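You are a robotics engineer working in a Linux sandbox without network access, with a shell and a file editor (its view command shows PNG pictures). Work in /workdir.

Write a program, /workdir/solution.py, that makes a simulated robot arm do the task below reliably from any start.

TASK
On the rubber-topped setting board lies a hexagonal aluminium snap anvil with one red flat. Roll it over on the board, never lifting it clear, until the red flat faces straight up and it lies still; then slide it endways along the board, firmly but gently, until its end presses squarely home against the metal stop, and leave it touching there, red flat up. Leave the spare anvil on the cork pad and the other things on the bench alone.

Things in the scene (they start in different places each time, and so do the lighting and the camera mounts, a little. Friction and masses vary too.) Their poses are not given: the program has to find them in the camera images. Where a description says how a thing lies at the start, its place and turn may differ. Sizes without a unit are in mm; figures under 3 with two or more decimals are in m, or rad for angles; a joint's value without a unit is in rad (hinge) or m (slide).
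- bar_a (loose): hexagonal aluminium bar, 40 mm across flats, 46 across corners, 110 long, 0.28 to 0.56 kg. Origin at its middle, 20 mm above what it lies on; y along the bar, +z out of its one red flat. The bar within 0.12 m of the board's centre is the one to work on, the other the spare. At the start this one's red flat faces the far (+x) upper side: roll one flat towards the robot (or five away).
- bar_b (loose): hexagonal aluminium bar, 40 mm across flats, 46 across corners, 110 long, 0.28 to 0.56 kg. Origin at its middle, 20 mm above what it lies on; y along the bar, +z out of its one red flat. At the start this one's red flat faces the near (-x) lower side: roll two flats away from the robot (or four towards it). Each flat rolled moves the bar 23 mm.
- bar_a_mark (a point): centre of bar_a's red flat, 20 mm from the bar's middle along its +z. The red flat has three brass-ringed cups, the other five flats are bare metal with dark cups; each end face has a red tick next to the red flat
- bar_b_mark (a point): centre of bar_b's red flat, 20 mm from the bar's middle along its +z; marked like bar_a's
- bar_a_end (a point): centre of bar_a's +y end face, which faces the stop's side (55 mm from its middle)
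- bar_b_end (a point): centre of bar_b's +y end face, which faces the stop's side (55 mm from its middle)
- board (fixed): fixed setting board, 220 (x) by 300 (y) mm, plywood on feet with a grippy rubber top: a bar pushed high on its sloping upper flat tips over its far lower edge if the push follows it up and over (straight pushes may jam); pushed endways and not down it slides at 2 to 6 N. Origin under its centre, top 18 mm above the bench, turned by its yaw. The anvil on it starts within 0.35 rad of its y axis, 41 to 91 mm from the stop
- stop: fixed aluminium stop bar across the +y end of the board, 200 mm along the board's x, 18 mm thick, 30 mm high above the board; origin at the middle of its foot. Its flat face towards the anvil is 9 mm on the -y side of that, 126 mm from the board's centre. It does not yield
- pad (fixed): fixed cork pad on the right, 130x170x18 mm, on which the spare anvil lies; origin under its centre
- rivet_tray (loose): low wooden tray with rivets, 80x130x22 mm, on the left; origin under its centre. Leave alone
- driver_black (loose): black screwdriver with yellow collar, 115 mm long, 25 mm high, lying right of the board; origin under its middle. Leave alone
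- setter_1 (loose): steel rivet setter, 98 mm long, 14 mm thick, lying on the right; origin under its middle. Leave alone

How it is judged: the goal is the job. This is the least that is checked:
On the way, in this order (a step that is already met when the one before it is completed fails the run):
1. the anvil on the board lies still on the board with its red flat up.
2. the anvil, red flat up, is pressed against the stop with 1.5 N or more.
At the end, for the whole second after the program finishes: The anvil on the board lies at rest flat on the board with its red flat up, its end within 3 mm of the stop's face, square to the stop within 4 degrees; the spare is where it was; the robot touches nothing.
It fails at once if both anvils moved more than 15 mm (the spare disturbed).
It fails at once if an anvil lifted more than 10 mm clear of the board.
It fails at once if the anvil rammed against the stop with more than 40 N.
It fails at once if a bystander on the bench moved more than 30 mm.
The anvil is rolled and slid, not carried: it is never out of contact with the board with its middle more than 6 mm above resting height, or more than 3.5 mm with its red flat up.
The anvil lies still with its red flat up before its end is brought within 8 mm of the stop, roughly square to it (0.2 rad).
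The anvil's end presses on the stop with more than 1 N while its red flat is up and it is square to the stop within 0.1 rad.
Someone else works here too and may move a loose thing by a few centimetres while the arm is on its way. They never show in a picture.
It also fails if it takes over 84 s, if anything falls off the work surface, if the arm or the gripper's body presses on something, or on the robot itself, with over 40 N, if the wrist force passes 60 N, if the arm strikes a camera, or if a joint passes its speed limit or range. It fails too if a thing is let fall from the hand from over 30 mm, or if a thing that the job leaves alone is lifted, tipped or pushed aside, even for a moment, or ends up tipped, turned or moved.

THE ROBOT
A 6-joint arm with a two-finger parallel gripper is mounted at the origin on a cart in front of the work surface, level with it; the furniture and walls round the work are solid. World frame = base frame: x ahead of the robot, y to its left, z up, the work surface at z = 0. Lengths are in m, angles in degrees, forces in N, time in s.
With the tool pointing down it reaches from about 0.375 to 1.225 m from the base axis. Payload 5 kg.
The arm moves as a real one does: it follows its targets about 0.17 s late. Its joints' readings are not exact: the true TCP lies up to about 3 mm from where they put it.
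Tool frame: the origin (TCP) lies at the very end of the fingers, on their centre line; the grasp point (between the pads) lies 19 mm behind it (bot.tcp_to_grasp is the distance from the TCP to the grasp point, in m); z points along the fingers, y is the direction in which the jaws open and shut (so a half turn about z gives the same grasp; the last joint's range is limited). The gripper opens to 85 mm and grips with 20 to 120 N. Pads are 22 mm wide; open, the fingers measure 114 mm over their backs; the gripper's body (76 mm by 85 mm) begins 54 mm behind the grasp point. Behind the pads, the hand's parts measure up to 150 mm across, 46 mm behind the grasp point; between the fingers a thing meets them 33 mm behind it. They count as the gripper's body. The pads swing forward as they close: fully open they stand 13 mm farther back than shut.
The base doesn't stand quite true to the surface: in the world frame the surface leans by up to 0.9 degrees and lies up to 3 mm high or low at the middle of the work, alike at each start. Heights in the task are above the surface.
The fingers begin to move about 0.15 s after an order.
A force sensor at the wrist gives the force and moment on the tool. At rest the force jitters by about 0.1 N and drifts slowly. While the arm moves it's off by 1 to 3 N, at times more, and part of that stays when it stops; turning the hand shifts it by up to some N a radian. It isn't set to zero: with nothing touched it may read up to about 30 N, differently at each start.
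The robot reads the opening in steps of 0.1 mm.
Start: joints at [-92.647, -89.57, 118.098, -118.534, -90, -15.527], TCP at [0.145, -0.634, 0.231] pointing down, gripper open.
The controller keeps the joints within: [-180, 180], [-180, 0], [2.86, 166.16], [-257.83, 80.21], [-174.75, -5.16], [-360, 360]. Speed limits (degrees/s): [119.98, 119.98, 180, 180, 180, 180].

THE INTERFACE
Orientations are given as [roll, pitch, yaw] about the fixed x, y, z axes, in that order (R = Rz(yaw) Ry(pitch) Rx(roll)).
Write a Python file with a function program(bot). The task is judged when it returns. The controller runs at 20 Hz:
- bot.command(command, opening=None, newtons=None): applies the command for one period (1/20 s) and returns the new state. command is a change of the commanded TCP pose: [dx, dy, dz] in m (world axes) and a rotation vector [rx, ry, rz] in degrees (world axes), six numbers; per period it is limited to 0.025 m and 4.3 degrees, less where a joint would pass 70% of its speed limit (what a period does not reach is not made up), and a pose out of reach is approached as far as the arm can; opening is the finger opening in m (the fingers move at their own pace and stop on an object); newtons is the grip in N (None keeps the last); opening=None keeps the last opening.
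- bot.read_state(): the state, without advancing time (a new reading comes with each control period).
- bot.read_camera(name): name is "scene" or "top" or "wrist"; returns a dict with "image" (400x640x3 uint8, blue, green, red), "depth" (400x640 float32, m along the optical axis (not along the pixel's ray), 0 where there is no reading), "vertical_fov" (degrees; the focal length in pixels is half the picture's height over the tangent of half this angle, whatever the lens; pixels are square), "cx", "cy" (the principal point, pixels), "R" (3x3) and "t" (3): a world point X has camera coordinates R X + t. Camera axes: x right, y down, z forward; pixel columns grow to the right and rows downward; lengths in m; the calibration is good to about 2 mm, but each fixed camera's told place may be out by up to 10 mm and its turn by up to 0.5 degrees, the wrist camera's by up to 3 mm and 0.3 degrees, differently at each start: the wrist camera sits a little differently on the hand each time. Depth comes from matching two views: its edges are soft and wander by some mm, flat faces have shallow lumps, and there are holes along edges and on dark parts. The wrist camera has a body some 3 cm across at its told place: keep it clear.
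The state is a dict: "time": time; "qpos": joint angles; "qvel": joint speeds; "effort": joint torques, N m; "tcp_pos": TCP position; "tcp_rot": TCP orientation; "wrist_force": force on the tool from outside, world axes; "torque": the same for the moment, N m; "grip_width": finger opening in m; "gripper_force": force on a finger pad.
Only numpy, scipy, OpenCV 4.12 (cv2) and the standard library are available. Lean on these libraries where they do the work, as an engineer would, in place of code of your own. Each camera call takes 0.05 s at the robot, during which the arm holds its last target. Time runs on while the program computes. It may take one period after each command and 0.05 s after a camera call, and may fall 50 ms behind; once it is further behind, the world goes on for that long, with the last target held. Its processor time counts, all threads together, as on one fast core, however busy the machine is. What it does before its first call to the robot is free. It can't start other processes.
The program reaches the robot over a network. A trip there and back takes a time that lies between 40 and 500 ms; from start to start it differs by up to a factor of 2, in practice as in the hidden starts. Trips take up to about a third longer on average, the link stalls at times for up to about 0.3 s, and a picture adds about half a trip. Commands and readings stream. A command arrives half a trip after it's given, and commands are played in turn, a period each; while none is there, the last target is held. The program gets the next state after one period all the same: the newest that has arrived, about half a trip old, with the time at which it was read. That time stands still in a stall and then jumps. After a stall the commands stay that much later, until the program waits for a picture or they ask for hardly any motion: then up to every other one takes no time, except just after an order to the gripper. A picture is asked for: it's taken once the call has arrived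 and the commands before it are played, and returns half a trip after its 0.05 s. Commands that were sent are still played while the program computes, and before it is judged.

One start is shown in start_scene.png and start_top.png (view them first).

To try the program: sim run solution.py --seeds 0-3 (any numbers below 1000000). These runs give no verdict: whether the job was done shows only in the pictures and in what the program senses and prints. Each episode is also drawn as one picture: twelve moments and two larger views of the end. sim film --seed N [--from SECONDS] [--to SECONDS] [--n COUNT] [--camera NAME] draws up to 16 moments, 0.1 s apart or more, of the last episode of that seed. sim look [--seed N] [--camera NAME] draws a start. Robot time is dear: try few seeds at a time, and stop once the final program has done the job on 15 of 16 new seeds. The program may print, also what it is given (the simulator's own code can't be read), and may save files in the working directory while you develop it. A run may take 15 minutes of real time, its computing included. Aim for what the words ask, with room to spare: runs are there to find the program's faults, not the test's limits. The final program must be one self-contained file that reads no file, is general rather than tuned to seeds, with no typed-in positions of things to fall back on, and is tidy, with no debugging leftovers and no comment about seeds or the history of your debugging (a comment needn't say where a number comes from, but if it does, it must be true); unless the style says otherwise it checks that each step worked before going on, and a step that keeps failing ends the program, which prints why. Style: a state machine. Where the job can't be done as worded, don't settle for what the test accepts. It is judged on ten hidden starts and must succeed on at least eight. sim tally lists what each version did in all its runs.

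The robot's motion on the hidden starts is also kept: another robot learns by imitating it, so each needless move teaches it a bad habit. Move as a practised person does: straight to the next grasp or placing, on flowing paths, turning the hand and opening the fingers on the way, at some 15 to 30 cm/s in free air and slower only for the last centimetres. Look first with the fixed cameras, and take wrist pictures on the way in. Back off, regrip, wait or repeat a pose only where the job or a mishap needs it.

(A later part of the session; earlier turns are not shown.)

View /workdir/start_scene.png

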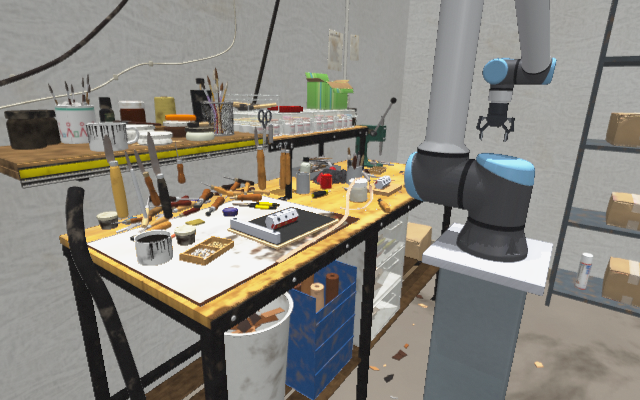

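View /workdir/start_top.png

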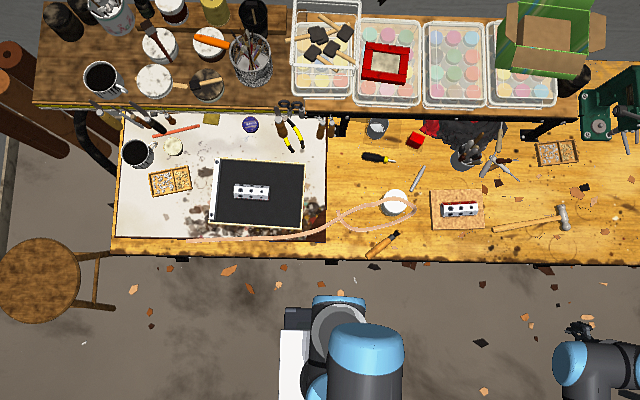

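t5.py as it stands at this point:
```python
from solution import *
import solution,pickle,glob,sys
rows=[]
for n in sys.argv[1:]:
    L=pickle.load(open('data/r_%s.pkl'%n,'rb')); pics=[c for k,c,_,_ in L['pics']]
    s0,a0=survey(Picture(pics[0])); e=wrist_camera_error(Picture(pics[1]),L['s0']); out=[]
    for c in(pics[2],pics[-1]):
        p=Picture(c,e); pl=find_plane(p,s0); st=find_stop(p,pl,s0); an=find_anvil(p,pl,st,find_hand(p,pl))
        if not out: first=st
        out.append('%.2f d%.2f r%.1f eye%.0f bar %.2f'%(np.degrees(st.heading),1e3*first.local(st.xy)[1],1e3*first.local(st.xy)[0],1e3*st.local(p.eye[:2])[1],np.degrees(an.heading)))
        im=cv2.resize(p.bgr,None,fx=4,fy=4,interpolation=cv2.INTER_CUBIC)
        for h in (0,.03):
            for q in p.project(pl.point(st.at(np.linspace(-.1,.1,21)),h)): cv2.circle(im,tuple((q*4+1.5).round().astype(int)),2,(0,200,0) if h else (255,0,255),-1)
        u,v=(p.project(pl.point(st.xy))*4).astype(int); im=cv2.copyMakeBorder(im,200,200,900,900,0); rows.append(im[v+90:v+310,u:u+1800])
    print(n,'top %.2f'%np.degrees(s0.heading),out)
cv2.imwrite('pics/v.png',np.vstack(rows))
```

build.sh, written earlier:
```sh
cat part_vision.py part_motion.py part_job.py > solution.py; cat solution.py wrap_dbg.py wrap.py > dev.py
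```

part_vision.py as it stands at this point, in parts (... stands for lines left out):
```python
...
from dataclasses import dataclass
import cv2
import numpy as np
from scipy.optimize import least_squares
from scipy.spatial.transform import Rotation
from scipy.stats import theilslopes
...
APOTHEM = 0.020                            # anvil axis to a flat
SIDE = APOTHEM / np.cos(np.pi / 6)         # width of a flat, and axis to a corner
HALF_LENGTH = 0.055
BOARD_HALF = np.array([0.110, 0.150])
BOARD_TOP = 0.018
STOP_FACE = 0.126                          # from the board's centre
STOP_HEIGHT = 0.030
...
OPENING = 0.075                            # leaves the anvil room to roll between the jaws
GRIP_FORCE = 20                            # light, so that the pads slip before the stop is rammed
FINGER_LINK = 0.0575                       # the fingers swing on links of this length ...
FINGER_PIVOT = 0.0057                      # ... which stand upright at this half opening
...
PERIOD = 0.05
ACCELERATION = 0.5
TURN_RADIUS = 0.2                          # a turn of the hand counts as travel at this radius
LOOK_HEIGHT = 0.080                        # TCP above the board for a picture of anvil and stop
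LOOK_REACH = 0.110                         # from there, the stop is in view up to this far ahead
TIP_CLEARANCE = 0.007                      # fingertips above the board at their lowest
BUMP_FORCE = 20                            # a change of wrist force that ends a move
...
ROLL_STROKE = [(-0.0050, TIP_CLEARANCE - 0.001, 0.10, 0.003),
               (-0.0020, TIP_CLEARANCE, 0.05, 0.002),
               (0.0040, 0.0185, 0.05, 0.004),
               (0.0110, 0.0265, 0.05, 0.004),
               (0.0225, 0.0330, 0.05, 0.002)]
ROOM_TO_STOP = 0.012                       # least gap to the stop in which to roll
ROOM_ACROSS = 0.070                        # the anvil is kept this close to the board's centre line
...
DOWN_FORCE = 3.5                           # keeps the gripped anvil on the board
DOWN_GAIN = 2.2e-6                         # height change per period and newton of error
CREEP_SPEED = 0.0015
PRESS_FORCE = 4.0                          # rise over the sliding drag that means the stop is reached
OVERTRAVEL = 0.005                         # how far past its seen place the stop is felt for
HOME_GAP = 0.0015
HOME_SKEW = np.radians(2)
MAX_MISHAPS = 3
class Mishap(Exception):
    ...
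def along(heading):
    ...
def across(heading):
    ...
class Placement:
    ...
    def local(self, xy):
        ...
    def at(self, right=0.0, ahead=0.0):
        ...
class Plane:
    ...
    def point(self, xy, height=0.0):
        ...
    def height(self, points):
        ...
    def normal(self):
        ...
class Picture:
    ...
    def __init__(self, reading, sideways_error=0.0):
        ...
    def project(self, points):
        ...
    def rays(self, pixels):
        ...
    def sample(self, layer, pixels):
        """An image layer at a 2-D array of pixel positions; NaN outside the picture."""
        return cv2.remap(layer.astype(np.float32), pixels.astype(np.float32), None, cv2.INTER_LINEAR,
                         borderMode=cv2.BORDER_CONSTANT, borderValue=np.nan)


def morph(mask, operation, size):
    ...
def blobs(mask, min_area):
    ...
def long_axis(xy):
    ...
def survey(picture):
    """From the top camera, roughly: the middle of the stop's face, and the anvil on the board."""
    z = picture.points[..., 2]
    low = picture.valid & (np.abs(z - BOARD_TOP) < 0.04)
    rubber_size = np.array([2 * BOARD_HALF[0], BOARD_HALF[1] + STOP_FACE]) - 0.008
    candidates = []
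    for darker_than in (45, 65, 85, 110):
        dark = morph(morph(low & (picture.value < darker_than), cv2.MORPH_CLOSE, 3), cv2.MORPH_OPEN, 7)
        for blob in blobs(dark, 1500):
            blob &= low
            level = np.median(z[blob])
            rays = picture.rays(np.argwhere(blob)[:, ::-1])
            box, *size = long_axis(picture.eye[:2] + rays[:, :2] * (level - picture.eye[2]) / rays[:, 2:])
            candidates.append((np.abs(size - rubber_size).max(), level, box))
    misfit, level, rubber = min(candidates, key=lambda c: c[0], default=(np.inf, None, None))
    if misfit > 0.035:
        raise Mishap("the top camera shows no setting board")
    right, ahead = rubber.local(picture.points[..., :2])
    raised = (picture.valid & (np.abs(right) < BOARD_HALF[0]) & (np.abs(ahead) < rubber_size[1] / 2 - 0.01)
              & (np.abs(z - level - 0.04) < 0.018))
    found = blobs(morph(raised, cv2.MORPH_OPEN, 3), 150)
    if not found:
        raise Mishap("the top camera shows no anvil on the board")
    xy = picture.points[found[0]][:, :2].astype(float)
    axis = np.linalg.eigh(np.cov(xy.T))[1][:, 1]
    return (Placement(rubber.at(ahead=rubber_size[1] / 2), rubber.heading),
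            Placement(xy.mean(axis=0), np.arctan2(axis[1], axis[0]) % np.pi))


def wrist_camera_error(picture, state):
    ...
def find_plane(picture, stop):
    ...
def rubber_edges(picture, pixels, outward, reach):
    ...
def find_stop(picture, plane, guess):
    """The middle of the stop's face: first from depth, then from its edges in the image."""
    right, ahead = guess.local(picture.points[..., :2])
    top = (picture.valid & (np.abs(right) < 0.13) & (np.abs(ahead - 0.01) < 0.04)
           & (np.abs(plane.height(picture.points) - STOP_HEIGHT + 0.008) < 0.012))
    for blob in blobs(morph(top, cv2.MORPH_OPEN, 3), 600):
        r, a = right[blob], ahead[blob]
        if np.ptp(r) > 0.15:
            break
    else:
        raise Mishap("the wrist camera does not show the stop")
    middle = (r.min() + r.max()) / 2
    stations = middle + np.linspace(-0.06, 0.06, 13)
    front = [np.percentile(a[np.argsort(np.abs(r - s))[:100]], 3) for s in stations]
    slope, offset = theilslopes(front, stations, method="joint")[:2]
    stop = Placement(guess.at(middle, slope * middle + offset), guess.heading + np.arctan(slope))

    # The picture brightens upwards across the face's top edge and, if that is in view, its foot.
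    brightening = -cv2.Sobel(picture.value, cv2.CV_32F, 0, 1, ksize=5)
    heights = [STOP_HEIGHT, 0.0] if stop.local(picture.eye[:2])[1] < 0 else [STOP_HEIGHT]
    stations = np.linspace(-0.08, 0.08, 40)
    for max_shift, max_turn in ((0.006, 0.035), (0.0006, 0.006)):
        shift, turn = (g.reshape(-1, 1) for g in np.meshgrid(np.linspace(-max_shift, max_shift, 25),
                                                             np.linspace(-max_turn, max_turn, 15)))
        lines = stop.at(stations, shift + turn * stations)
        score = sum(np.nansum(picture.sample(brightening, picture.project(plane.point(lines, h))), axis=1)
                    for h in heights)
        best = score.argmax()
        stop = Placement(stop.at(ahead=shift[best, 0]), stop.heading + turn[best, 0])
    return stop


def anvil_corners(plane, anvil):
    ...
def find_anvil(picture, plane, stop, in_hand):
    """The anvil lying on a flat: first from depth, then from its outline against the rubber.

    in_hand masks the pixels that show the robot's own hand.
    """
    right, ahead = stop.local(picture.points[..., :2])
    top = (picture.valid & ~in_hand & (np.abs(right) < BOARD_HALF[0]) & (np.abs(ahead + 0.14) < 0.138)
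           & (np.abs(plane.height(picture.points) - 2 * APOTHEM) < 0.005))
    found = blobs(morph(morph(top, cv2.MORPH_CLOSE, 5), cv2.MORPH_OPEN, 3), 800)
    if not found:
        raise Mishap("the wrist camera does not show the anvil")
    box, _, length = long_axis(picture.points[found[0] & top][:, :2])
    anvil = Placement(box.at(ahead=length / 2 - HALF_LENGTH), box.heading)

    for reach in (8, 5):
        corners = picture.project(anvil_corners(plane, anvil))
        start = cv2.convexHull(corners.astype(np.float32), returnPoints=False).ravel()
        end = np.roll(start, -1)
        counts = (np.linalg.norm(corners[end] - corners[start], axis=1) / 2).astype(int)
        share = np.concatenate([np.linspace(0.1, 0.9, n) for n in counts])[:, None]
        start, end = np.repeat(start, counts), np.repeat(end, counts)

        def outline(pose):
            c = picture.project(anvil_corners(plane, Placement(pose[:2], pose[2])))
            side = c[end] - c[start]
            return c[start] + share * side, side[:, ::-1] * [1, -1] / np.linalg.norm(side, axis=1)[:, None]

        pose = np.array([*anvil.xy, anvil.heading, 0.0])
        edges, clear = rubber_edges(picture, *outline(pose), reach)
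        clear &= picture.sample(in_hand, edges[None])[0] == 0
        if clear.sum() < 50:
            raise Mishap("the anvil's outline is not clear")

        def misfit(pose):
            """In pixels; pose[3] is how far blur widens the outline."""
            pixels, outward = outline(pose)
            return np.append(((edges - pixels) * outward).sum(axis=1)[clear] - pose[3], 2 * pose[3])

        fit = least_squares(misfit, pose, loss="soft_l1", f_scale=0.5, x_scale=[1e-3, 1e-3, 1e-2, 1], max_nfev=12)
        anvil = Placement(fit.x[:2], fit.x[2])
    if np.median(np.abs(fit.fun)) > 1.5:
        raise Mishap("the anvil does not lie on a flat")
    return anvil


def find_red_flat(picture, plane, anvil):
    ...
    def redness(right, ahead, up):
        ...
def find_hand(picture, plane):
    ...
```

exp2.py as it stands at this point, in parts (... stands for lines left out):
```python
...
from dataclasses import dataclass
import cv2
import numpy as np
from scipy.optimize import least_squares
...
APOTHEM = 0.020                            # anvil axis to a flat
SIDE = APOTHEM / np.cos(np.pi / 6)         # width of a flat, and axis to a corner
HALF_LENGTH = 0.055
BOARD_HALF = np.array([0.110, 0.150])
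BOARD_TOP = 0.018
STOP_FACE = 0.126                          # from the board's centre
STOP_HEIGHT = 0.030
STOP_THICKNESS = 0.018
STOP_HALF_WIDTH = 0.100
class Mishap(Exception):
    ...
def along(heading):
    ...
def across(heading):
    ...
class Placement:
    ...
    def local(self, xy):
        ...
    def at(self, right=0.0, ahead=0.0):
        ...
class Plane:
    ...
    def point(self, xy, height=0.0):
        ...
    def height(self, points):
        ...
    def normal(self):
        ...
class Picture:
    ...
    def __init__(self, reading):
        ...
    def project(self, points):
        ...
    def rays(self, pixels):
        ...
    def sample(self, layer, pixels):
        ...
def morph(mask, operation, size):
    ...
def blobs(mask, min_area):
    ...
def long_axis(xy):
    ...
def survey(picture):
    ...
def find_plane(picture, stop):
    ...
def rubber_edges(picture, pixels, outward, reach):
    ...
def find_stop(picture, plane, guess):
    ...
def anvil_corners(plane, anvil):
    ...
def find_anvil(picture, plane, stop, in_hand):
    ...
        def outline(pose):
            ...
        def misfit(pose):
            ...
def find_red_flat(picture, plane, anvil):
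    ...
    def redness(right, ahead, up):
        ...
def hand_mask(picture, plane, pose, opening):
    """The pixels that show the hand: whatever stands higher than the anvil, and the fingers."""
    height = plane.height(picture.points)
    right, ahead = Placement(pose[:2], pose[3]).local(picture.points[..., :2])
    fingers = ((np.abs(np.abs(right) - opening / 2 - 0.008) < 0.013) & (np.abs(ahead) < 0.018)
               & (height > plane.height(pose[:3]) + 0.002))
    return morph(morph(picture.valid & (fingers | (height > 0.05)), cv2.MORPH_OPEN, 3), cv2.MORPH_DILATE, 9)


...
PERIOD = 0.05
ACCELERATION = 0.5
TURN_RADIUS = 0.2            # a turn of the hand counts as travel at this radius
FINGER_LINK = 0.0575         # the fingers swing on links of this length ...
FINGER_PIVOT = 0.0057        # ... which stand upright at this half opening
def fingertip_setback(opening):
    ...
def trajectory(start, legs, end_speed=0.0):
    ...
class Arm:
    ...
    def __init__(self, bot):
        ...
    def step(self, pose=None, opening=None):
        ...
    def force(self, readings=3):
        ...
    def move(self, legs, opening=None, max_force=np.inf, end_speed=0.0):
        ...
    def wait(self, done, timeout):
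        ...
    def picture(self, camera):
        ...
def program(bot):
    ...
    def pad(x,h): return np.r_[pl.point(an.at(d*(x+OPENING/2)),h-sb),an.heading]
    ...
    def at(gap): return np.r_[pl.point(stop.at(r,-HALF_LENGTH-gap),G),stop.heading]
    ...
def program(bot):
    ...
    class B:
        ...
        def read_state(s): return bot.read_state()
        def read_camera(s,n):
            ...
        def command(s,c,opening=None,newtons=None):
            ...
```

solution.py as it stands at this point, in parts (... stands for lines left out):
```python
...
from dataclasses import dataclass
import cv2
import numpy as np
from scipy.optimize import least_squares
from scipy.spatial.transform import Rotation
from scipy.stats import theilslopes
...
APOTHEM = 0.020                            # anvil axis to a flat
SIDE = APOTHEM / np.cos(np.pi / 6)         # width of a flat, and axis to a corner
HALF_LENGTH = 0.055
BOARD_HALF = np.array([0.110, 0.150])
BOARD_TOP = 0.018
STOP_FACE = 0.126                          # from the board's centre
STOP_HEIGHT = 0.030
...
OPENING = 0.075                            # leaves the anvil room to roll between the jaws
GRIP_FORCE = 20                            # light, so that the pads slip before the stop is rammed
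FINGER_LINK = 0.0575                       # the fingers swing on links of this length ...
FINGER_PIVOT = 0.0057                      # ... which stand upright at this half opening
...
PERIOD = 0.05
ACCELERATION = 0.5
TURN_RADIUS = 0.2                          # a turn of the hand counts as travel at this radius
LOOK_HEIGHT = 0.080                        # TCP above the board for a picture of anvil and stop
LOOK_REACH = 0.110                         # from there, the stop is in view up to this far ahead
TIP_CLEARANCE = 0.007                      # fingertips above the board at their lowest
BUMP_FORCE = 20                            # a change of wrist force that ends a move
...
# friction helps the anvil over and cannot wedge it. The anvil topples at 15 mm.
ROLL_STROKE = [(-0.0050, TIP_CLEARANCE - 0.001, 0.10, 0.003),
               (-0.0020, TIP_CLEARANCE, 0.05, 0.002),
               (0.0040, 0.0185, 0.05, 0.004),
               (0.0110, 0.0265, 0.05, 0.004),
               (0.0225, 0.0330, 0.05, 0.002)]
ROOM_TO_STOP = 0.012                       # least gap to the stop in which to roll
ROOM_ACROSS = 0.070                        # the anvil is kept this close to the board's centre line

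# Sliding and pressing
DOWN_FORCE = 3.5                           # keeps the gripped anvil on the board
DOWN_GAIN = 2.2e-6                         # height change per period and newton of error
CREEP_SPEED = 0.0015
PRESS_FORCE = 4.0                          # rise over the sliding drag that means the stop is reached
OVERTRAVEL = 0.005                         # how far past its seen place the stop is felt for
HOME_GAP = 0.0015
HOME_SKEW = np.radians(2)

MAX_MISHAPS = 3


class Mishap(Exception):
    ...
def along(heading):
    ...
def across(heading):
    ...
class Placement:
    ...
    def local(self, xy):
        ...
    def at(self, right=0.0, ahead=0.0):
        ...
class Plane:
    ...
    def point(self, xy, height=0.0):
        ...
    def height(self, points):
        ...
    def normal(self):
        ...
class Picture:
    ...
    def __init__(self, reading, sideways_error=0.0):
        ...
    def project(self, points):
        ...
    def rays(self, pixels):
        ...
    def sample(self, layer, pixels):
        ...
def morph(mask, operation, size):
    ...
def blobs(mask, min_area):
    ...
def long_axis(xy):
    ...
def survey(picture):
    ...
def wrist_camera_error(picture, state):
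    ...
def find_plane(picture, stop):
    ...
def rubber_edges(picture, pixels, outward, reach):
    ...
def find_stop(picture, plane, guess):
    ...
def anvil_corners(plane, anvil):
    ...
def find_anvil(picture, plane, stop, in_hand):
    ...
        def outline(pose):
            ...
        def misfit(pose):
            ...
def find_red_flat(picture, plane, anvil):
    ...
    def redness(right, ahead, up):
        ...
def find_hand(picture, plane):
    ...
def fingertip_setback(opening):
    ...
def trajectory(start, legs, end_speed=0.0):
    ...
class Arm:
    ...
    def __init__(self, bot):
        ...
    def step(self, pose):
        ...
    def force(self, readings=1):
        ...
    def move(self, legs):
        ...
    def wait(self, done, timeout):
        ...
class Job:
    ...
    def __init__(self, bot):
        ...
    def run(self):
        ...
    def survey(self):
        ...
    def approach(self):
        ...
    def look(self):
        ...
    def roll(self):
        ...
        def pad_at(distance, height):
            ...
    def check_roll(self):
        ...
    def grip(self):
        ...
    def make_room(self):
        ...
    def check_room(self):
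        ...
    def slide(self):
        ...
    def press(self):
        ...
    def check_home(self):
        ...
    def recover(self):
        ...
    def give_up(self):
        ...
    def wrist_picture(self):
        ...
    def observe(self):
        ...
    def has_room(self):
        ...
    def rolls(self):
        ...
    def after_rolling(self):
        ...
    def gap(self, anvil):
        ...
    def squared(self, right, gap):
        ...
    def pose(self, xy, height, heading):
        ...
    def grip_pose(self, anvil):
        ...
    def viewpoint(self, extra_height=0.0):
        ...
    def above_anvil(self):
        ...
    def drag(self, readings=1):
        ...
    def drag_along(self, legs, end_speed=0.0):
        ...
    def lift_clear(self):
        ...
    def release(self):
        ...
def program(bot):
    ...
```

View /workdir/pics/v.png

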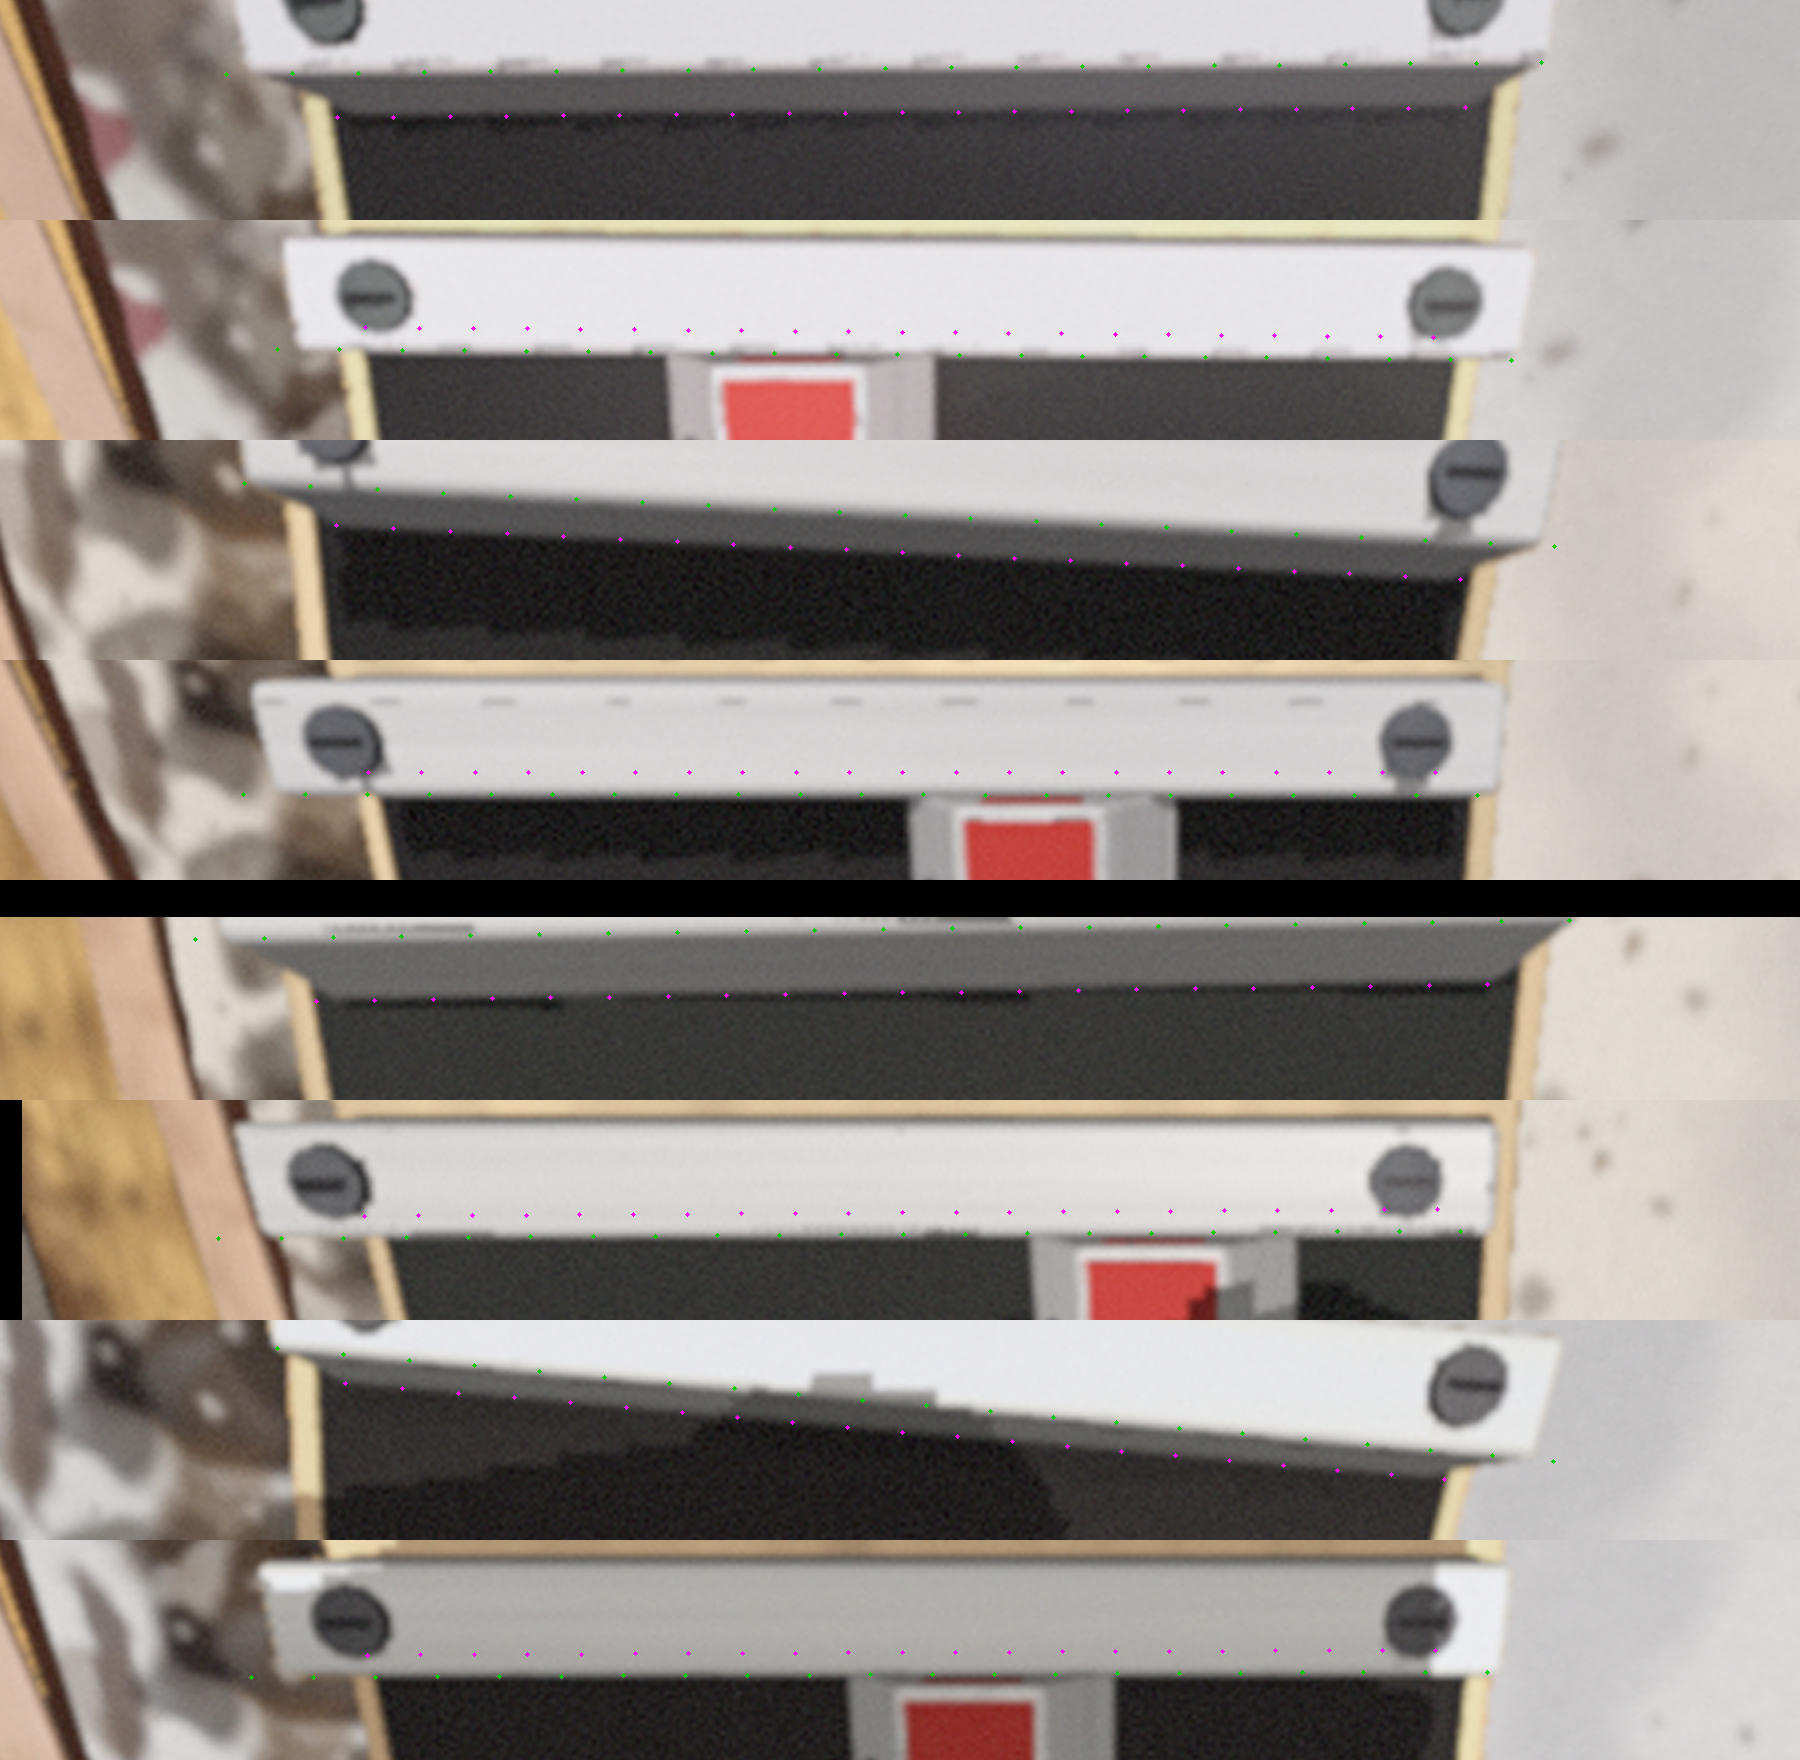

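```bash
cd /workdir; sed -i 's/cv2.INTER_LINEAR/cv2.INTER_CUBIC/; s/edges\[None\])\[0\] == 0/edges[None])[0] < 0.5/' part_vision.py; sh build.sh; python3 t5.py 1307 1308 1309 1306
# preview starts without robot time, to find large skews
for s in $(seq 6 29); do sim look --seed $s --camera top | awk '{print $2}' | xargs -I{} mv {} pics/top_$s.png; done
python3 - <<'E'
import cv2,numpy as np
T=[]
for s in range(6,30):
    im=cv2.resize(cv2.imread('/workdir/pics/top_%d.png'%s)[135:250,185:335],None,fx=2,fy=2); cv2.putText(im,str(s),(5,20),0,.7,(255,0,0),2); T.append(im)
cv2.imwrite('/workdir/pics/v.png',np.vstack([np.hstack(T[i:i+6]) for i in range(0,24,6)]))
E
```

View /workdir/pics/v.png

```text
1307 top 82.29 ['82.79 d0.00 r0.0 eye-45 bar 82.29', '82.73 d0.50 r-0.4 eye26 bar 83.29']
1308 top 82.79 ['82.72 d0.00 r0.0 eye-38 bar 86.17', '82.98 d0.31 r-5.4 eye25 bar 82.72']
1309 top 91.50 ['91.05 d0.00 r0.0 eye-59 bar 91.15', '91.48 d0.97 r-3.5 eye25 bar 91.23']
1306 top 86.03 ['85.99 d0.00 r0.0 eye-30 bar 88.39', '86.04 d1.01 r-5.4 eye25 bar 85.93']
```

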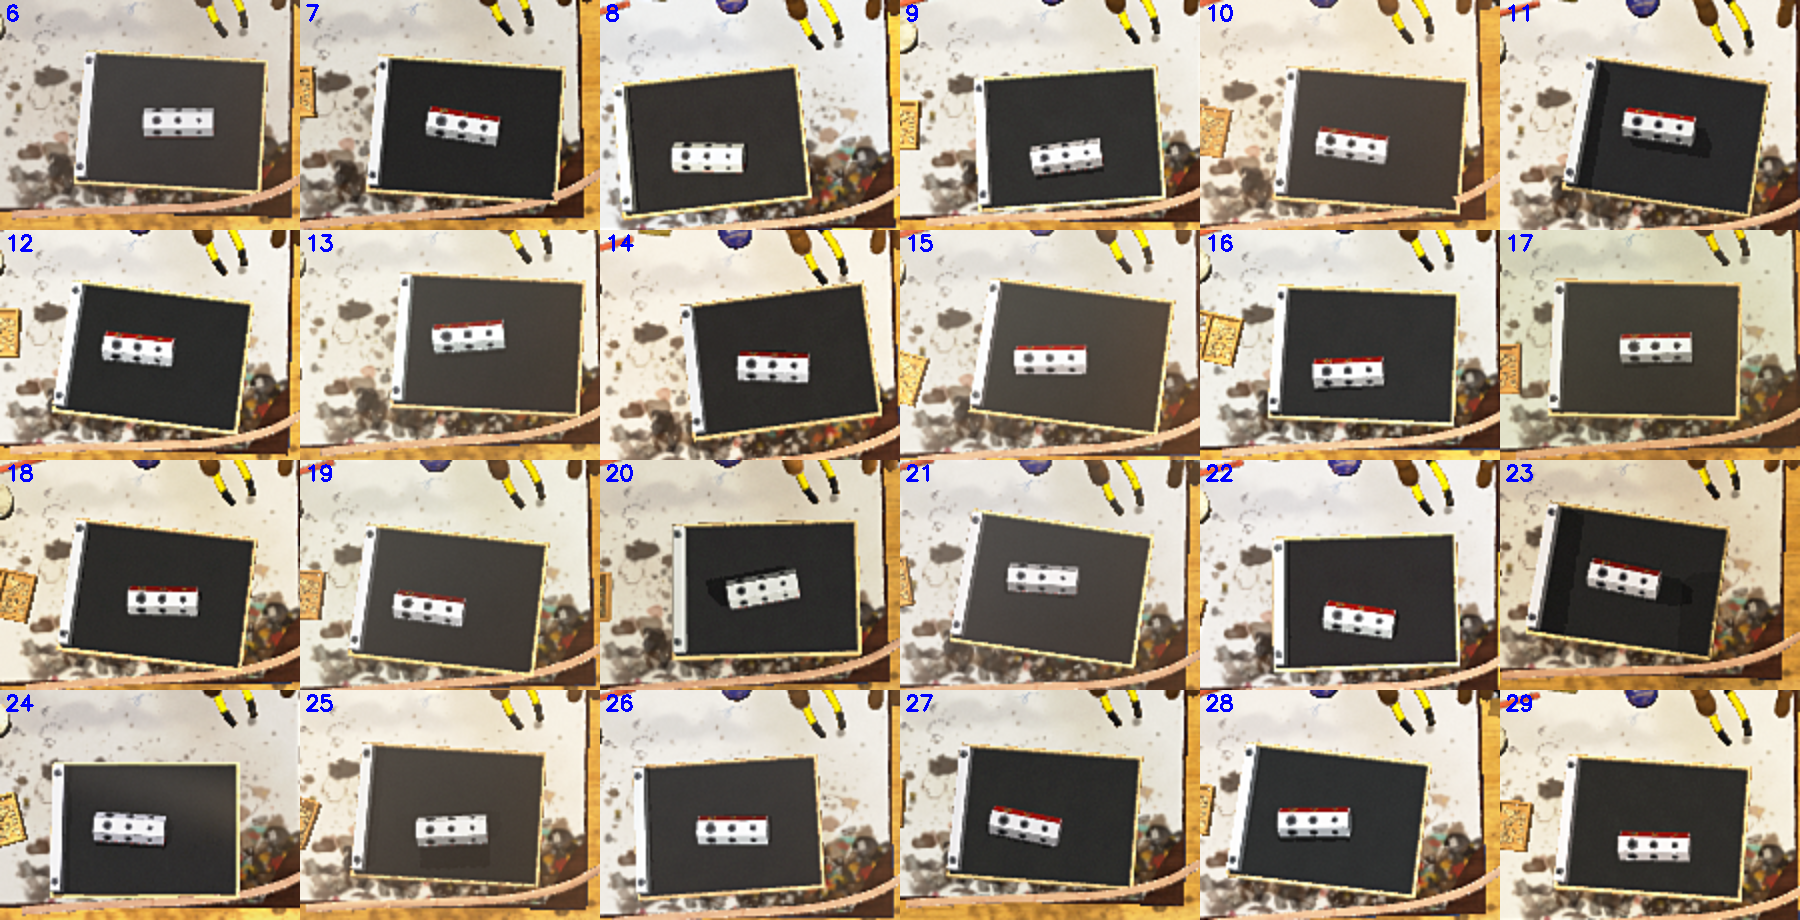

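```bash
cd /workdir; python3 - <<'E'
v=open('part_vision.py').read()
v=v.replace('''    top = (picture.valid & (np.abs(right) < 0.13) & (np.abs(ahead - 0.01) < 0.04)
           & (np.abs(plane.height(picture.points) - STOP_HEIGHT + 0.008) < 0.012))
    for blob in blobs(morph(top, cv2.MORPH_OPEN, 3), 600):''','''    height = plane.height(picture.points)
    raised = picture.valid & (height > 0.010)
    bar = raised & (height < STOP_HEIGHT + 0.004) & (np.abs(right) < 0.13) & (np.abs(ahead - 0.01) < 0.04)
    for blob in blobs(morph(bar, cv2.MORPH_OPEN, 3), 600):''')
v=v.replace('''    stations = np.linspace(-0.08, 0.08, 40)
''','''    stations = np.linspace(-0.08, 0.08, 40)
    hidden = picture.sample(raised, picture.project(plane.point(stop.at(stations, -0.015)))[None])[0] > 0.5
    if hidden.mean() > 0.7:
        raise Mishap("the stop's face is hidden")
    stations = stations[~hidden]
''')
v=v.replace("(45, 65, 85, 110)","(45, 65, 85, 110, 135)")
open('part_vision.py','w').write(v)
E
sh build.sh; python3 t5.py 1307 1308 1309 1306;  for s in 13 15 20 21; do sim run dev.py --seeds $s | grep -v drawn & done; wait
```

```text
1307 top 82.29 ['82.79 d0.00 r0.0 eye-45 bar 82.29', '82.82 d0.35 r-0.4 eye26 bar 83.28']
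1308 top 82.79 ['82.72 d0.00 r0.0 eye-38 bar 86.17', '82.73 d0.06 r-5.4 eye26 bar 82.72']
1309 top 91.50 ['91.05 d0.00 r0.0 eye-59 bar 91.15', '91.19 d0.82 r-3.5 eye25 bar 91.23']
1306 top 86.03 ['85.99 d0.00 r0.0 eye-30 bar 88.39', '85.99 d0.86 r-5.4 eye26 bar 85.93']
seed 21: ran (14.16 s)
  peaks (forces smoothed over 0.04 s; joint_speed as a share of its limit): {'wrist_N': 17.3, 'joint_speed': 0.35}
  printed:
    obs t=4.7 prior [   7.7 -111.9] now [   9.1 -112.3] skew 4.9 (prior 6.2) gap 57.45 red -2 x 0.604 cam 1.9
    rolled off by [-0.7  0.5] 0.2 deg maxF [1.6 1.3 1.5]
    slide Fz 3.6..5.5 sink -0.06 drag 5.8; press max 8.7, over 1.5N for 0.75 s, creep 1.42 mm final F [0.3 0.2 0.6]
    obs t=12.6 prior [ 54.3 -55. ] now [ 59.8 -55.3] skew -0.0 (prior 0.0) gap 0.34 red 0 x 0.657 cam 1.9
    done: the anvil lies red flat up, square against the stop
    /workdir/data/r_1848.pkl
1 run
seed 13: ran (12.34 s)
  peaks (forces smoothed over 0.04 s; joint_speed as a share of its limit): {'wrist_N': 16.88, 'joint_speed': 0.34}
  printed:
    obs t=4.7 prior [  6.7 -91.5] now [  8.3 -96.9] skew 7.2 (prior 5.7) gap 42.38 red 1 x 0.596 cam 3.2
    rolled off by [-0.3 -0.2] -0.1 deg maxF [1.7 0.9 1.2]
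    slide Fz 3.2..4.7 sink -0.03 drag 4.9; press max 10.1, over 1.5N for 0.65 s, creep 0.75 mm final F [ 0.1 -0.2 -0.4]
    obs t=10.8 prior [-14.9 -55. ] now [-15.8 -55.4] skew 0.1 (prior 0.0) gap 0.42 red 0 x 0.577 cam 3.2
    done: the anvil lies red flat up, square against the stop
    /workdir/data/r_1843.pkl
1 run
seed 20: ran (14.82 s, 0.05 s of it while the program computed)
  peaks (forces smoothed over 0.04 s; joint_speed as a share of its limit): {'wrist_N': 19.5, 'joint_speed': 0.34}
  printed:
    obs t=4.6 prior [  -5.  -121.4] now [  -5.  -123.1] skew 8.7 (prior 9.5) gap 68.76 red -2 x 0.576 cam 2.1
    rolled off by [-0.1  0.4] -0.1 deg maxF [1.3 1.2 1.6]
    slide Fz 3.3..8.4 sink -0.10 drag 6.7; press max 9.5, over 1.5N for 0.75 s, creep 2.18 mm final F [-0.5 -0.2  0.3]
    obs t=13.2 prior [ 40.5 -55. ] now [ 49.  -54.5] skew -0.0 (prior 0.0) gap -0.53 red 0 x 0.621 cam 2.1
    done: the anvil lies red flat up, square against the stop
    /workdir/data/r_1850.pkl
1 run
seed 15: ran (12.33 s, 0.05 s of it while the program computed)
  peaks (forces smoothed over 0.04 s; joint_speed as a share of its limit): {'wrist_N': 22.91, 'joint_speed': 0.36}
  printed:
    obs t=4.7 prior [-14.2 -98.5] now [-15.  -97.2] skew 8.0 (prior 6.8) gap 42.72 red 1 x 0.575 cam -1.0
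    rolled off by [ 0.3 -0.5] -0.0 deg maxF [1.9 1.1 1.7]
    slide Fz 3.9..8.5 sink -0.15 drag 8.5; press max 10.6, over 1.5N for 0.70 s, creep 0.75 mm final F [0.3 0.2 0.5]
    obs t=10.7 prior [-37.5 -55. ] now [-36.5 -55.8] skew -0.1 (prior 0.0) gap 0.83 red 0 x 0.558 cam -1.0
    done: the anvil lies red flat up, square against the stop
    /workdir/data/r_1849.pkl
1 run
```

```bash
cd /workdir; cat > t7.py <<'E'
from solution import *
import pickle,glob
L=pickle.load(open('data/r_1848.pkl','rb'))
P=[]
for k,c,_,_ in L['pics']:
    p=Picture(c); q=p.points[p.valid&~morph(~p.valid,cv2.MORPH_DILATE,1)]; P.append(q)
P=np.vstack(P+[ (lambda p:p.points[p.valid])(Picture(pickle.load(open(f,'rb'))['scene'])) for f in glob.glob('data/g0*')]); P=P[P[:,0]>.735-.0]
for y in np.arange(.08,.46,.03):
    r=[]
    for z0,z1 in((.06,.13),(.13,.25),(.25,.5)):
        x=np.sort(P[(abs(P[:,1]-y)<.015)&(P[:,2]>z0)&(P[:,2]<z1),0]); r.append('%.3f'%x[5] if len(x)>5 else '  -  ')
    print('%.2f'%y,r)
T=np.array([s['tcp_pos'] for _,_,s in L['log']]); print(T[T[:,0].argmax()])
rows=[]
for n in(1849,1850,1848):
    L=pickle.load(open('data/r_%d.pkl'%n,'rb')); pics=[c for k,c,_,_ in L['pics']]
    s0,_=survey(Picture(pics[0])); p=Picture(pics[-1]); pl=find_plane(p,s0); st=find_stop(p,pl,s0); an=find_anvil(p,pl,st,find_hand(p,pl))
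    im=cv2.resize(p.bgr,None,fx=5,fy=5,interpolation=cv2.INTER_CUBIC)
    for q in p.project(anvil_corners(pl,an)): cv2.circle(im,tuple((q*5+2).round().astype(int)),2,(0,255,0),-1)
    for q in p.project(pl.point(st.at(np.linspace(-.1,.1,41)),.03)): cv2.circle(im,tuple((q*5+2).round().astype(int)),2,(255,0,255),-1)
    u,v=(p.project(pl.point(an.xy,.04))*5).astype(int); rows.append(im[v-550:v+450,u-300:u+300])
cv2.imwrite('pics/v.png',np.hstack(rows))
E
python3 t7.py; sim film --seed 21 --from 8.2 --to 10 --n 4 --camera top
```

View /workdir/pics/v.png

```text
0.08 ['0.768', '0.777', '0.779']
0.11 ['1.083', '0.771', '0.770']
0.14 ['0.766', '0.773', '0.772']
0.17 ['0.739', '0.751', '0.763']
0.20 ['0.770', '0.768', '0.781']
0.23 ['0.740', '0.779', '0.781']
0.26 ['0.833', '0.779', '0.782']
0.29 ['1.059', '0.737', '0.780']
0.32 ['1.079', '0.777', '0.780']
0.35 ['1.066', '0.780', '0.781']
0.38 ['1.077', '0.781', '0.780']
0.41 ['0.823', '0.780', '0.781']
0.44 ['0.999', '0.780', '0.779']
[0.66219155 0.25250585 0.04523987]
picture: /workdir/pics/part_1_21.png
```

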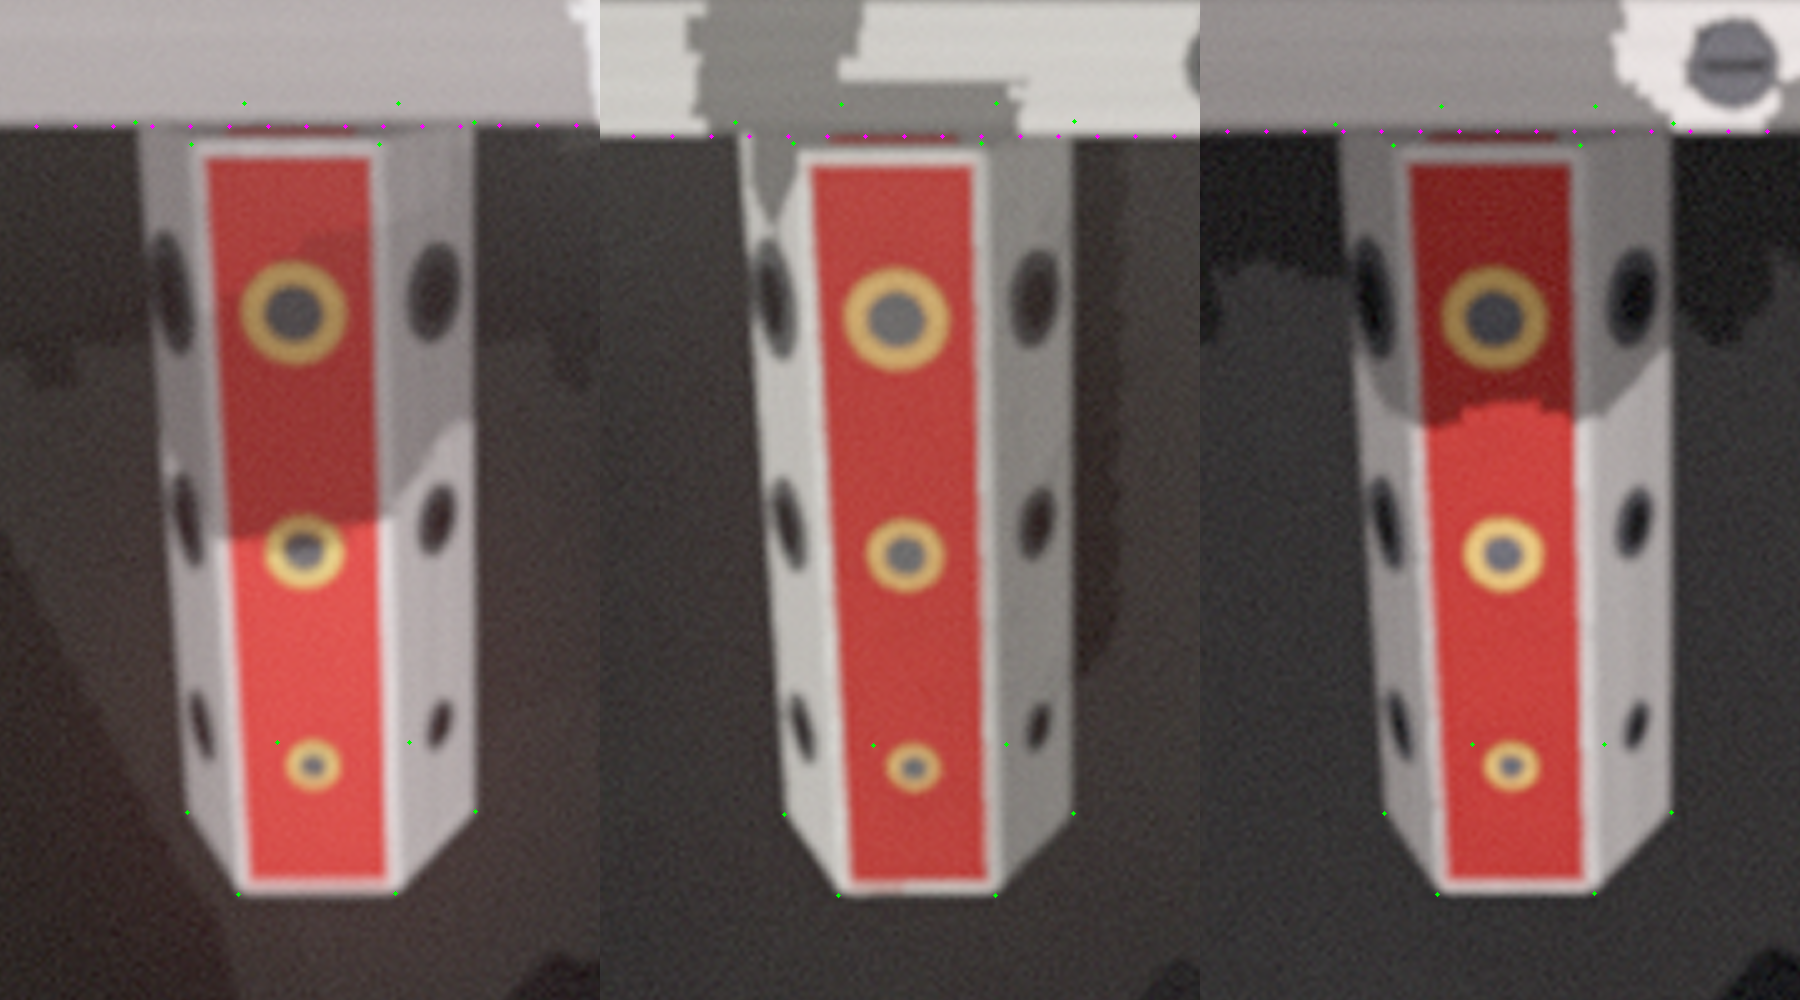

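```bash
cd /workdir; sed -i 's/HOME_GAP = 0.0015/HOME_GAP = 0.002/' part_vision.py; sh build.sh
cat > x_off.py <<'E'

def program(bot):
    j=Job(bot); j.survey(); j.approach(); j.observe(); a=j.anvil
    base=j.viewpoint()
    for r,h,t in [(.035,0,0),(.03,.03,.2),(0,.04,0),(-.03,.03,-.2),(-.04,0,.2),(-.025,-.025,0),(.025,-.025,0)]:
        j.arm.move([(base+np.r_[r*across(a.heading)+h*along(a.heading),0,t],.2,0)])
        try:
            j.observe(); print(r,h,t,(1e3*np.array(a.local(j.anvil.xy))).round(1),np.degrees(j.anvil.heading-a.heading).round(2),j.red,round(j.gap(j.anvil)*1e3,1),np.degrees(j.stop.heading).round(2))
        except Mishap as e: print(r,h,t,e)
E
cat solution.py x_off.py wrap.py > expA.py
(sed 's/^ROOM_ACROSS = 0.070/ROOM_ACROSS = 0.035/' solution.py; cat wrap_dbg.py wrap.py) > expB.py
cat > x_short.py <<'E'

_roll=Job.roll
def roll(self):
    global ROLL_STROKE
    full=ROLL_STROKE
    if self.mishaps==0: ROLL_STROKE=full[:3]
    try: return _roll(self)
    finally: ROLL_STROKE=full
Job.roll=roll
E
cat solution.py x_short.py wrap_dbg.py wrap.py > expC.py
(sim run expA.py --seeds 6 > a.txt &  sim run expB.py --seeds 25 > b.txt & sim run expC.py --seeds 10 > c.txt; wait); cat a.txt b.txt c.txt
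```

```text
seed 6: ran (13.51 s, 0.05 s of it while the program computed)
  peaks (forces smoothed over 0.04 s; joint_speed as a share of its limit): {'wrist_N': 0.75, 'joint_speed': 0.35}
  printed:
    0.035 0 0 [-0.   0.1] -0.03 -2 84.9 87.71
    0.03 0.03 0.2 [-0.1  0.2] 0.02 -2 84.9 87.76
    0 0.04 0 [-0.1 -0. ] -0.09 -2 85.1 87.72
    -0.03 0.03 -0.2 [ 0.1 -0.2] -0.01 -2 85.1 87.74
    -0.04 0 0.2 [ 0.  -0.1] -0.06 -2 84.9 87.72
    -0.025 -0.025 0 [ 0.1 -0.2] -0.09 -2 84.9 87.71
    0.025 -0.025 0 [-0.1 -0.1] 0.02 -2 84.9 87.76
    /workdir/data/r_1982.pkl
seed 6 drawn, picture: /workdir/pics/film_17_6.png
1 run
seed 25: ran (14.87 s)
  peaks (forces smoothed over 0.04 s; joint_speed as a share of its limit): {'wrist_N': 19.66, 'joint_speed': 0.37}
  printed:
    obs t=4.8 prior [ -28.  -131.6] now [ -30.9 -134.9] skew 6.0 (prior 5.2) gap 80.24 red -2 x 0.546 cam -0.1
    rolled off by [-0.4  0.2] 0.0 deg maxF [1.6 0.9 1.5]
    slide Fz 3.0..6.9 sink -0.07 drag 6.4; press max 10.6, over 1.5N for 0.75 s, creep 1.20 mm final F [-0.2  0.6 -0.1]
    obs t=13.2 prior [ 14.6 -55. ] now [ 21.4 -55.1] skew 0.1 (prior 0.0) gap 0.07 red 0 x 0.595 cam -0.1
    done: the anvil lies red flat up, square against the stop
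    /workdir/data/r_1984.pkl
seed 25 drawn, picture: /workdir/pics/film_18_25.png
1 run
seed 10: ran (16.06 s)
  peaks (forces smoothed over 0.04 s; joint_speed as a share of its limit): {'wrist_N': 19.71, 'joint_speed': 0.36}
  printed:
    obs t=4.6 prior [-15.3 -93.7] now [-16.1 -98. ] skew -3.7 (prior -1.3) gap 43.09 red 1 x 0.549 cam -0.0
    check_roll: the red flat is not up
    obs t=7.8 prior [-19.7 -97.6] now [-20.5 -97.4] skew -3.7 (prior -3.8) gap 42.55 red 1 x 0.543 cam -0.0
    rolled off by [0.1 0.1] 0.0 deg maxF [3.4 1.1 1.7]
    slide Fz 4.0..6.3 sink -0.09 drag 5.8; press max 10.8, over 1.5N for 0.70 s, creep 1.50 mm final F [ 0.3 -0.4 -0.3]
    obs t=14.5 prior [-43.4 -55. ] now [-45.1 -55.1] skew 0.0 (prior 0.0) gap 0.12 red 0 x 0.525 cam -0.0
    done: the anvil lies red flat up, square against the stop
    /workdir/data/r_1981.pkl
seed 10 drawn, picture: /workdir/pics/film_19_10.png
1 run
```

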